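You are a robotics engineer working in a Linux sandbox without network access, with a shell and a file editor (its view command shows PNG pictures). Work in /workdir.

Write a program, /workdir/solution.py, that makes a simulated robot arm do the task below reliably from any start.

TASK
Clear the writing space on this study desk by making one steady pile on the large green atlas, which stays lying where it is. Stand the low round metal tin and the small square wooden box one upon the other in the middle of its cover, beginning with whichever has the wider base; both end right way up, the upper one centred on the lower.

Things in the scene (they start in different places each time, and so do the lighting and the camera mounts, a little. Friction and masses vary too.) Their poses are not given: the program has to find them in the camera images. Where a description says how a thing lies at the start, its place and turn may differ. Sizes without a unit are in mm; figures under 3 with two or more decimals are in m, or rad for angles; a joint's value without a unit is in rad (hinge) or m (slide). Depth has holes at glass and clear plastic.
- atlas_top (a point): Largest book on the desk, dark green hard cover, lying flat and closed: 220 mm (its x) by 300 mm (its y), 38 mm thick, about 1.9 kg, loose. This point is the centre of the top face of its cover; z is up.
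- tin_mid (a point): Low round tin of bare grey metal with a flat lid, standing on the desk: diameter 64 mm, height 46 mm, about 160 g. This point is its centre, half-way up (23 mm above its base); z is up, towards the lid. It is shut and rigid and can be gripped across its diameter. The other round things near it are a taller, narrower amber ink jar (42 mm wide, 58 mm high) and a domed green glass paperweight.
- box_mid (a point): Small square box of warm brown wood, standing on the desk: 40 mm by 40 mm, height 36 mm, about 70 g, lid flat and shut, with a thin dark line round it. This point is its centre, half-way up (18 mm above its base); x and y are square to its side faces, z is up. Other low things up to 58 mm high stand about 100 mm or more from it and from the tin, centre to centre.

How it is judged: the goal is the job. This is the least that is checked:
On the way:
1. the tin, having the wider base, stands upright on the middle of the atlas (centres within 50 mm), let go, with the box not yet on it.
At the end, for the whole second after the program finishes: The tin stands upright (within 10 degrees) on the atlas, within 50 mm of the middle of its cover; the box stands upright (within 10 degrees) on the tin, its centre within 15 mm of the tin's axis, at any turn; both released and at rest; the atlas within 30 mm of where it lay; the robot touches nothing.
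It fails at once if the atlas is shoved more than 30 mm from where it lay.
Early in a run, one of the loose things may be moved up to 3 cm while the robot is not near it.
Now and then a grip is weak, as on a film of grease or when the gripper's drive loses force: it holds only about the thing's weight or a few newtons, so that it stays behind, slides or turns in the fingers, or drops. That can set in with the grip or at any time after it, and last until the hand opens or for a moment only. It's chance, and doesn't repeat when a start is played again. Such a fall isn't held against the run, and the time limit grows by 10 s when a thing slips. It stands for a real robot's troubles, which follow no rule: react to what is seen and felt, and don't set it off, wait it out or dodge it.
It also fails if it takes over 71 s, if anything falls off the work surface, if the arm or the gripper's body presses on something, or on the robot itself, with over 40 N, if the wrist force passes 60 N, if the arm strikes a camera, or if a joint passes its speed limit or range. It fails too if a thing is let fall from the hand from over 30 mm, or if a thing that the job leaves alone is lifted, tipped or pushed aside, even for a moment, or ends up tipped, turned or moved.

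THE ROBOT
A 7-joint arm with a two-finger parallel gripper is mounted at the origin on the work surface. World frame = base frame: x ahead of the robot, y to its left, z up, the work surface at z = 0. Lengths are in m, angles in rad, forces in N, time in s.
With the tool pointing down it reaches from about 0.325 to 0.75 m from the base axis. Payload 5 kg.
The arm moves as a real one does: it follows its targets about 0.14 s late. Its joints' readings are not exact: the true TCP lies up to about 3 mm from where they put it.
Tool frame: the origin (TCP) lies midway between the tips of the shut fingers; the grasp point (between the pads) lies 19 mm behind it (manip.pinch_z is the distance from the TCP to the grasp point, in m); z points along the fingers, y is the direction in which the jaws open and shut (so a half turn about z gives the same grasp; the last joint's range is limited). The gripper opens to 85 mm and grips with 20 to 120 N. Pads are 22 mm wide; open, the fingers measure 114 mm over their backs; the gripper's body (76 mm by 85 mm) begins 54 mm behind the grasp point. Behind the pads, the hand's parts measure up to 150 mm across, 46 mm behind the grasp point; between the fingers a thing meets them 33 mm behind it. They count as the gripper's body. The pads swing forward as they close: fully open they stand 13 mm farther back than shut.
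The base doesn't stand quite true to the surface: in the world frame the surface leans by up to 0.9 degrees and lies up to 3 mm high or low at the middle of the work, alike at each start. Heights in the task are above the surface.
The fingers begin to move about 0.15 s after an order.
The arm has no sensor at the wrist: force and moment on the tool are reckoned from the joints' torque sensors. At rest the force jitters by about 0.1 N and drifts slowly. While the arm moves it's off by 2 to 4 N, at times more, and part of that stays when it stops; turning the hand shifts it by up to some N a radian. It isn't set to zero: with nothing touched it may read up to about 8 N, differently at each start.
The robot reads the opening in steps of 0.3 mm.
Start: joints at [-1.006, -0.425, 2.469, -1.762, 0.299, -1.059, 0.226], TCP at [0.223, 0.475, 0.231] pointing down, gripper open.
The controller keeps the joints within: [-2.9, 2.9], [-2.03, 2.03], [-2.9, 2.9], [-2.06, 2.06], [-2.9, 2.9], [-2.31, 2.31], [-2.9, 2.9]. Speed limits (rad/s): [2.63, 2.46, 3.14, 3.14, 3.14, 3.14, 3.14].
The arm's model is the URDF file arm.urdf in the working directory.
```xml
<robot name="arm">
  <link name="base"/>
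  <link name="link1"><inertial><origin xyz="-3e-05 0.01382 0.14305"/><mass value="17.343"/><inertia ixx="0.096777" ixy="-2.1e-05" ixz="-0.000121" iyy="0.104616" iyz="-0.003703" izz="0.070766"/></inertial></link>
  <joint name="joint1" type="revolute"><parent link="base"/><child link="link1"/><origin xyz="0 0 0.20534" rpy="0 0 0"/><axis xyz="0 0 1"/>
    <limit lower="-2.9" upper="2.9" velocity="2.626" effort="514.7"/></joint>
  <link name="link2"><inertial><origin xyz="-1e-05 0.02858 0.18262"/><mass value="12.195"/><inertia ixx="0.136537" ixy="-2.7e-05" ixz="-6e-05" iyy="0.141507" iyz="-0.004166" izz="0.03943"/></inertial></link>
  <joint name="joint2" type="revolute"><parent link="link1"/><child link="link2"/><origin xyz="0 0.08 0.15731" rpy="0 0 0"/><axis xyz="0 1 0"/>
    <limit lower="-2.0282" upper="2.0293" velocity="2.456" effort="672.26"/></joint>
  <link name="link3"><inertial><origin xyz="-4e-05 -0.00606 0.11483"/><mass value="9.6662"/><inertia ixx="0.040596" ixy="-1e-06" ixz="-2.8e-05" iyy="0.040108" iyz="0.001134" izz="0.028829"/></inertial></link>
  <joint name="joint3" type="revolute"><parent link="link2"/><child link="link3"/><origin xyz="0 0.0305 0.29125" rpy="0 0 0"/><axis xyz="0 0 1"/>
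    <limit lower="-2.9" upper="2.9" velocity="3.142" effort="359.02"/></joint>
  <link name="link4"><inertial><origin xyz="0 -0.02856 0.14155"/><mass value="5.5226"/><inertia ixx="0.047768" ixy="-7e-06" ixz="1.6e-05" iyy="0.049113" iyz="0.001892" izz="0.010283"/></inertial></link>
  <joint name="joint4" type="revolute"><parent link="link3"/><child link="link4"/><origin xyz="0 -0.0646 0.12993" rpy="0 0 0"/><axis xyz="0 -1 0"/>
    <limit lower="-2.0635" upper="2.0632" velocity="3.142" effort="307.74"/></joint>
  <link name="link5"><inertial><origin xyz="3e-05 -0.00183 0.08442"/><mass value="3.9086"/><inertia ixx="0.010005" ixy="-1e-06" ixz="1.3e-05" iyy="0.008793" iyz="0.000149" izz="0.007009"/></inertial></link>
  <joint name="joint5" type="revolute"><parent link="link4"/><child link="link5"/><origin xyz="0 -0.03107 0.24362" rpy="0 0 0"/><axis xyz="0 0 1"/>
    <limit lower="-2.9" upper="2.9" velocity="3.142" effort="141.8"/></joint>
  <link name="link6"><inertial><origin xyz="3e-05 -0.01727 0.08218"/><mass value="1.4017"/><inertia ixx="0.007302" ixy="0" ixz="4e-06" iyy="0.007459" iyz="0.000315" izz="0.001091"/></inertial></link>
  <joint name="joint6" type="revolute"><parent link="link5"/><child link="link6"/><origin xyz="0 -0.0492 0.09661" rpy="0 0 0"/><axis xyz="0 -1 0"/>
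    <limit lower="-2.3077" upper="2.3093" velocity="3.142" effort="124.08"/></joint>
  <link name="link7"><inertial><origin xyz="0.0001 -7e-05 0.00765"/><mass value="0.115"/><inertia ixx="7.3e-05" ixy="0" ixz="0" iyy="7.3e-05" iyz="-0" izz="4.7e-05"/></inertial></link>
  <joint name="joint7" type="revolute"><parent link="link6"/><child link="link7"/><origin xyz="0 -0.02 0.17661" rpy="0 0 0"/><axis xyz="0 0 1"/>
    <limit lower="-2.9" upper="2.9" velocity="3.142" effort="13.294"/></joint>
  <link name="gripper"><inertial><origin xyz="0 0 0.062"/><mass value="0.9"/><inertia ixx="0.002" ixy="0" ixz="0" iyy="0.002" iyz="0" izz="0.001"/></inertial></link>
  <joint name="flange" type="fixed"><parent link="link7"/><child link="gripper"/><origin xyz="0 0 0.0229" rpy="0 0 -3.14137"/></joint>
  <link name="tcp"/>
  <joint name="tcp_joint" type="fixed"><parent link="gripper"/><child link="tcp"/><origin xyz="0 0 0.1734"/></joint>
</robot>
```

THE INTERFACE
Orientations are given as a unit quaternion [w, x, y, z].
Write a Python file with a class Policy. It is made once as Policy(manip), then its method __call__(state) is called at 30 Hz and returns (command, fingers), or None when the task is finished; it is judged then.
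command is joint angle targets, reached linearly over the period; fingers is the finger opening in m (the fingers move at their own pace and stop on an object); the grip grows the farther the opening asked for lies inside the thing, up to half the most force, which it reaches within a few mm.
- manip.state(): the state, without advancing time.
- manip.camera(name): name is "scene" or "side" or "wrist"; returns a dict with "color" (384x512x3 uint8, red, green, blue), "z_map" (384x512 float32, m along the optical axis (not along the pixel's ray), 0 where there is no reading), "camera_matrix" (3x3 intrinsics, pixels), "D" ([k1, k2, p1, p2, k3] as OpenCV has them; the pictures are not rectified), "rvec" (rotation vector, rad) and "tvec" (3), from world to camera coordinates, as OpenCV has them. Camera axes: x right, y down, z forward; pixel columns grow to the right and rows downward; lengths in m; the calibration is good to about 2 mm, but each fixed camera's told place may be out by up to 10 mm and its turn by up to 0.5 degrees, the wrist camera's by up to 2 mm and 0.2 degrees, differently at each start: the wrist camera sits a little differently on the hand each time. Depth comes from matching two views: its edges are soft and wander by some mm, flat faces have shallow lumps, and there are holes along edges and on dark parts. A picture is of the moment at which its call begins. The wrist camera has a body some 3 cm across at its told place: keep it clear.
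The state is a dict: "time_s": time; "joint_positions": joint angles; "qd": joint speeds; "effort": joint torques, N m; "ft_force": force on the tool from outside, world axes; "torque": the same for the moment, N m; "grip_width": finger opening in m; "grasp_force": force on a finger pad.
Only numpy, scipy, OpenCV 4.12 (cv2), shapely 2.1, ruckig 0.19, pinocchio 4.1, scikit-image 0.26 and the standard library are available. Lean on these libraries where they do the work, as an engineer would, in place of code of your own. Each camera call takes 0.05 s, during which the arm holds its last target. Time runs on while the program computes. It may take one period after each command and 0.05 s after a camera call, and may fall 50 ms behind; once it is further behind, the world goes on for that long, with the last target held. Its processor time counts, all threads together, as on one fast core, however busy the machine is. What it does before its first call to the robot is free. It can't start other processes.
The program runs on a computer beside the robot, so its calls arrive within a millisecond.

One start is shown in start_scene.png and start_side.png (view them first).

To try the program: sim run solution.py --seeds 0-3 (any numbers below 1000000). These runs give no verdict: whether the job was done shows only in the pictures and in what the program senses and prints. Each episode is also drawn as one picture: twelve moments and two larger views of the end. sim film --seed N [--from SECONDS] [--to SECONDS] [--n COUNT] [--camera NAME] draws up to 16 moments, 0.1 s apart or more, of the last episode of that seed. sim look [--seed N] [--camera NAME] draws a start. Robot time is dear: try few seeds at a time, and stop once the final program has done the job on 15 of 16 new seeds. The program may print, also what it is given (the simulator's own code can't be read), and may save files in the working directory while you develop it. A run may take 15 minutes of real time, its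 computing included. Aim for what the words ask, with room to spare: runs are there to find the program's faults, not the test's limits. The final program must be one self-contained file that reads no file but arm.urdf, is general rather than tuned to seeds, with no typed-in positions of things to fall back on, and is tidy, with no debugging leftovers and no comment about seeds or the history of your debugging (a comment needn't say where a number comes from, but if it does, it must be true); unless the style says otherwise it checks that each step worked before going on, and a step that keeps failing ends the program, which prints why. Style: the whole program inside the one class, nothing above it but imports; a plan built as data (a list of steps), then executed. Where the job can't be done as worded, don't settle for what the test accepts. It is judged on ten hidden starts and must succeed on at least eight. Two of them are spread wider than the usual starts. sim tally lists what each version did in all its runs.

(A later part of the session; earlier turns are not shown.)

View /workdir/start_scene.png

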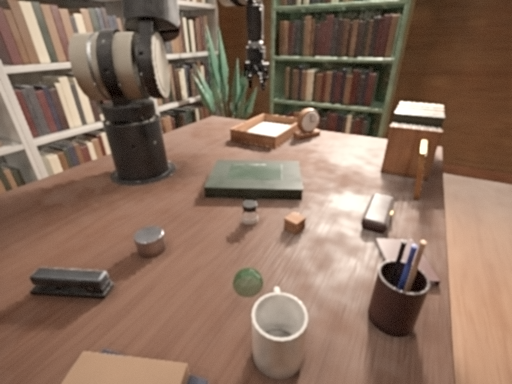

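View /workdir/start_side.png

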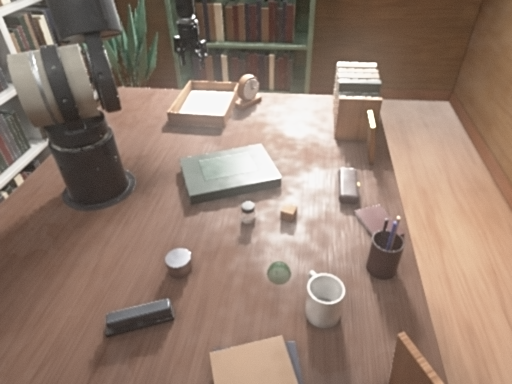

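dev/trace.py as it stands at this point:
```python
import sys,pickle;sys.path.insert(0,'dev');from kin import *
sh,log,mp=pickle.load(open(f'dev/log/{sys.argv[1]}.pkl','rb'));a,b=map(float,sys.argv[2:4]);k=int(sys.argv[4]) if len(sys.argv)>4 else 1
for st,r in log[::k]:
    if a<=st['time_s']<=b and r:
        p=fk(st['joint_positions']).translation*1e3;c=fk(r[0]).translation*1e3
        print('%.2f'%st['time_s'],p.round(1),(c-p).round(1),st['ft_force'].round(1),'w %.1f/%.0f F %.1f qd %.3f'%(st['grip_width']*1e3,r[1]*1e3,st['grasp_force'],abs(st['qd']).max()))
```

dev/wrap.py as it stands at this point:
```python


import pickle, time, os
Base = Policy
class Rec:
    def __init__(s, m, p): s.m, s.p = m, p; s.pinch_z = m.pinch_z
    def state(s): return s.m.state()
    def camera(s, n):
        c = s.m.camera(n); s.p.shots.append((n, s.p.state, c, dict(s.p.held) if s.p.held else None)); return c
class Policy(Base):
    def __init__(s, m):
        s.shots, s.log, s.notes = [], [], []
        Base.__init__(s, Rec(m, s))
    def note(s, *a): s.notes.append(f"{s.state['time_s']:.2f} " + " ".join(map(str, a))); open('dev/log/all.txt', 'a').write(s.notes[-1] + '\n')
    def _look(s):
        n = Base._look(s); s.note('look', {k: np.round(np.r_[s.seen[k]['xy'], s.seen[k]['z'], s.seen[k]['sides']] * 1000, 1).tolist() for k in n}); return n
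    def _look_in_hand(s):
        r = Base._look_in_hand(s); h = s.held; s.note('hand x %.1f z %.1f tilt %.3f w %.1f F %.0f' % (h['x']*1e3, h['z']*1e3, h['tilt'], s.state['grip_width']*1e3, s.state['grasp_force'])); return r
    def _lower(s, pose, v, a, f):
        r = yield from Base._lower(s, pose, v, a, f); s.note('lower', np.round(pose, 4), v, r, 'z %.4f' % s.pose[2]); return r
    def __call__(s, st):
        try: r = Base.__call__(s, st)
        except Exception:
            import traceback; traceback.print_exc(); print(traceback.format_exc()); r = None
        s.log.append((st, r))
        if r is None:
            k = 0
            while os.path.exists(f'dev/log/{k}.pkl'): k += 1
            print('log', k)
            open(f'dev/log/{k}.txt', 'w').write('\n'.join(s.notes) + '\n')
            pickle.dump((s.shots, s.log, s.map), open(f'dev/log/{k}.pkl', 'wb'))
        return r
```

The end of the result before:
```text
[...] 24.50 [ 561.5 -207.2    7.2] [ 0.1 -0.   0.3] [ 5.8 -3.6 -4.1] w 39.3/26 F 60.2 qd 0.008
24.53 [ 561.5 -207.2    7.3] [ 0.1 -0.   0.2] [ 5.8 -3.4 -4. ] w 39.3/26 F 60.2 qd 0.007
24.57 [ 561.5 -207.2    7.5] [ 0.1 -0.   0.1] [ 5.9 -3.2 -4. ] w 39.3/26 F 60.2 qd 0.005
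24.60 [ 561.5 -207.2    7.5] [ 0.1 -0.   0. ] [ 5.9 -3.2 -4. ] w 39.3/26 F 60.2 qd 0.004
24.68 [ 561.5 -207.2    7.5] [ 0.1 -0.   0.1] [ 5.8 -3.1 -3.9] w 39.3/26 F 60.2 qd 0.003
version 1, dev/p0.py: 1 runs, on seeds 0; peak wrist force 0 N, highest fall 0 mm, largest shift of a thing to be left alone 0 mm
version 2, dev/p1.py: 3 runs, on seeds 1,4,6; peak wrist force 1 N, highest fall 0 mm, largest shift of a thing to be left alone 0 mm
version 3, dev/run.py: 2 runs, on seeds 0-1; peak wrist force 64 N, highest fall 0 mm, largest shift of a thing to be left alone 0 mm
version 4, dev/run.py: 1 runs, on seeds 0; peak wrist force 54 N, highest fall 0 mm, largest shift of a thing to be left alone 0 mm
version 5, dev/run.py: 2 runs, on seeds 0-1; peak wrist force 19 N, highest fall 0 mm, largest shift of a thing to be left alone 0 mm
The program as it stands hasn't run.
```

```bash
cd /workdir; python3 dev/trace.py 0 8.9 10 2 | cut -c1-6,60-; sed -i "s/; open('dev\/log\/all.txt', 'a').write(s.notes\[-1\] + '\\\\n')/; open(f'dev\/log\/live{s.id}.txt', 'a').write(s.notes[-1] + '\\\\n')/; s/        s.shots, s.log, s.notes = \[\], \[\], \[\]/&; s.id = int(time.time()*1000) % 10**8/; s/            k = 0/            k = s.id/; /open(f'dev\/log\/{k}.txt'/d" dev/wrap.py; rm dev/log/*; cat solution.py dev/wrap.py > dev/run.py; sim run dev/run.py --seeds 2-9 | grep -v drawn; for f in dev/log/live*; do echo $f $(grep hand $f | awk '{printf "%s/%s ",$6,$12}'); done
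```

```text
8.92 [5] w 62.9/50 F 66.4 qd 0.007
9.03 [5] w 63.1/50 F 45.2 qd 0.002
9.10 [6] w 63.1/50 F 44.5 qd 0.002
9.17 [4] w 63.1/50 F 44.4 qd 0.009
9.23 [w 63.1/50 F 44.4 qd 0.028
9.30 [w 63.1/50 F 44.4 qd 0.057
9.37 [ ] w 63.1/50 F 44.4 qd 0.092
9.43 [2] w 63.1/50 F 44.4 qd 0.133
9.50 [w 63.1/50 F 44.4 qd 0.152
9.57 [8] w 63.1/50 F 44.4 qd 0.141
9.63 [4] w 63.1/50 F 44.4 qd 0.099
9.70 [1] w 63.1/50 F 44.4 qd 0.044
9.77 [2] w 63.1/50 F 44.4 qd 0.015
9.83 [6] w 63.1/50 F 44.4 qd 0.028
9.90 [9] w 63.1/50 F 44.4 qd 0.033
9.97 [5] w 63.1/50 F 44.4 qd 0.020
seed 2: ran (41.61 s, 0.09 s of it while the program computed)
  peaks (forces smoothed over 0.04 s; joint_speed as a share of its limit): {'wrist_N': 13.66, 'joint_speed': 0.5}
  printed:
    21.5 s: the tin stands on the atlas, 1.6 mm off centre.
    40.2 s: the box stands on the tin, 1.5 mm off centre.
    40.2 s: the pile stands.
    log 19063760
seed 3: ran (37.93 s, 0.06 s of it while the program computed)
  peaks (forces smoothed over 0.04 s; joint_speed as a share of its limit): {'wrist_N': 14.18, 'joint_speed': 0.5}
  printed:
    19.9 s: the tin stands on the atlas, 1.4 mm off centre.
    36.5 s: the box stands on the tin, 0.7 mm off centre.
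    36.5 s: the pile stands.
    log 19063659
seed 4: ran (37.47 s)
  peaks (forces smoothed over 0.04 s; joint_speed as a share of its limit): {'wrist_N': 12.83, 'joint_speed': 0.5}
  printed:
    18.5 s: the tin stands on the atlas, 1.6 mm off centre.
    36.1 s: the box stands on the tin, 1.3 mm off centre.
    36.1 s: the pile stands.
    log 19063750
seed 5: ran (48.08 s, 0.09 s of it while the program computed)
  peaks (forces smoothed over 0.04 s; joint_speed as a share of its limit): {'wrist_N': 8.52, 'joint_speed': 0.53}
  printed:
    22.5 s: the tin stands on the atlas, 0.3 mm off centre.
    28.4 s: pick box failed: no firm grip (40 mm, 13 N)
    46.6 s: the box stands on the tin, 1.0 mm off centre.
    46.6 s: the pile stands.
    log 19063658
seed 6: ran (36.3 s, 0.05 s of it while the program computed)
  peaks (forces smoothed over 0.04 s; joint_speed as a share of its limit): {'wrist_N': 11.35, 'joint_speed': 0.52}
  printed:
    17.9 s: the tin stands on the atlas, 1.5 mm off centre.
    34.9 s: the box stands on the tin, 0.5 mm off centre.
    34.9 s: the pile stands.
    log 19091057
seed 7: ran (37.8 s)
  peaks (forces smoothed over 0.04 s; joint_speed as a share of its limit): {'wrist_N': 16.95, 'joint_speed': 0.5}
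  printed:
    18.3 s: the tin stands on the atlas, 1.5 mm off centre.
    36.5 s: the box stands on the tin, 0.8 mm off centre.
    36.5 s: the pile stands.
    log 19092087
seed 8: ran (38.87 s)
  peaks (forces smoothed over 0.04 s; joint_speed as a share of its limit): {'wrist_N': 15.29, 'joint_speed': 0.5}
  printed:
    20.7 s: the tin stands on the atlas, 0.6 mm off centre.
    37.5 s: the box stands on the tin, 0.9 mm off centre.
    37.5 s: the pile stands.
    log 19099119
seed 9: ran (42.02 s)
  peaks (forces smoothed over 0.04 s; joint_speed as a share of its limit): {'wrist_N': 7.35, 'joint_speed': 0.53}
  printed:
    22.0 s: the tin stands on the atlas, 1.1 mm off centre.
    40.7 s: the box stands on the tin, 0.7 mm off centre.
    40.7 s: the pile stands.
    log 19099022
8 run
dev/log/live19063658.txt -16.7/25 -16.7/24 -16.7/24 -16.7/24 -16.7/24 -16.7/24 -16.7/24 -16.7/24 -16.7/24 -16.7/24 -16.8/24 -16.7/24 -11.7/60 -11.7/60 -11.7/60 -11.7/60 -11.7/60 -11.8/60 -12.1/60 -11.7/60
dev/log/live19063659.txt -16.8/66 -16.8/66 -16.8/66 -16.8/66 -16.8/66 -16.8/66 -16.8/66 -16.8/66 -17.0/66 -16.7/66 -12.1/60 -12.0/60 -12.1/60 -12.1/60 -12.1/60 -12.1/60 -12.1/60 -12.5/60 -12.0/60
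dev/log/live19063750.txt -16.8/67 -16.8/67 -16.8/67 -16.8/67 -16.8/67 -16.9/67 -16.8/67 -12.2/29 -12.1/28 -12.1/28 -12.2/28 -12.2/28 -12.2/28 -12.3/28 -12.2/28
dev/log/live19063760.txt -16.6/66 -16.6/66 -16.6/66 -16.6/67 -16.6/67 -16.6/67 -16.6/67 -16.6/67 -16.6/67 -16.6/67 -16.6/67 -16.6/67 -11.8/60 -11.8/60 -11.8/60 -11.8/60 -11.8/60 -11.8/60 -11.8/60 -11.8/60 -12.2/60 -11.8/60
dev/log/live19091057.txt -17.1/66 -17.1/66 -17.1/66 -17.1/66 -17.1/66 -17.0/66 -17.1/66 -12.3/60 -12.3/60 -12.2/60 -12.2/60 -12.2/60 -12.2/60 -12.2/60 -12.5/60 -12.2/60
dev/log/live19092087.txt -17.4/67 -14.7/66 -14.7/66 -14.7/66 -14.7/66 -14.7/66 -14.6/66 -14.7/66 -14.7/66 -12.7/60 -12.7/60 -12.7/60 -12.7/60 -12.7/60 -12.7/60 -12.7/60 -12.7/60 -12.7/60 -12.6/60 -13.2/60 -12.7/60
dev/log/live19099022.txt -16.8/66 -16.8/66 -16.8/66 -16.8/66 -16.8/66 -16.7/66 -16.8/66 -16.8/66 -16.8/66 -16.7/66 -16.7/66 -16.8/66 -11.9/60 -12.0/60 -12.0/60 -12.0/60 -12.0/60 -12.0/60 -12.0/60 -11.9/60 -12.3/60 -11.9/60
dev/log/live19099119.txt -17.0/66 -17.1/66 -17.1/67 -17.1/67 -17.1/67 -17.1/67 -17.1/67 -17.1/67 -17.1/67 -17.1/67 -17.1/67 -17.1/67 -12.2/60 -12.2/60 -12.1/60 -12.2/60 -12.2/60 -12.2/60 -12.2/60 -12.5/60 -12.1/60
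```

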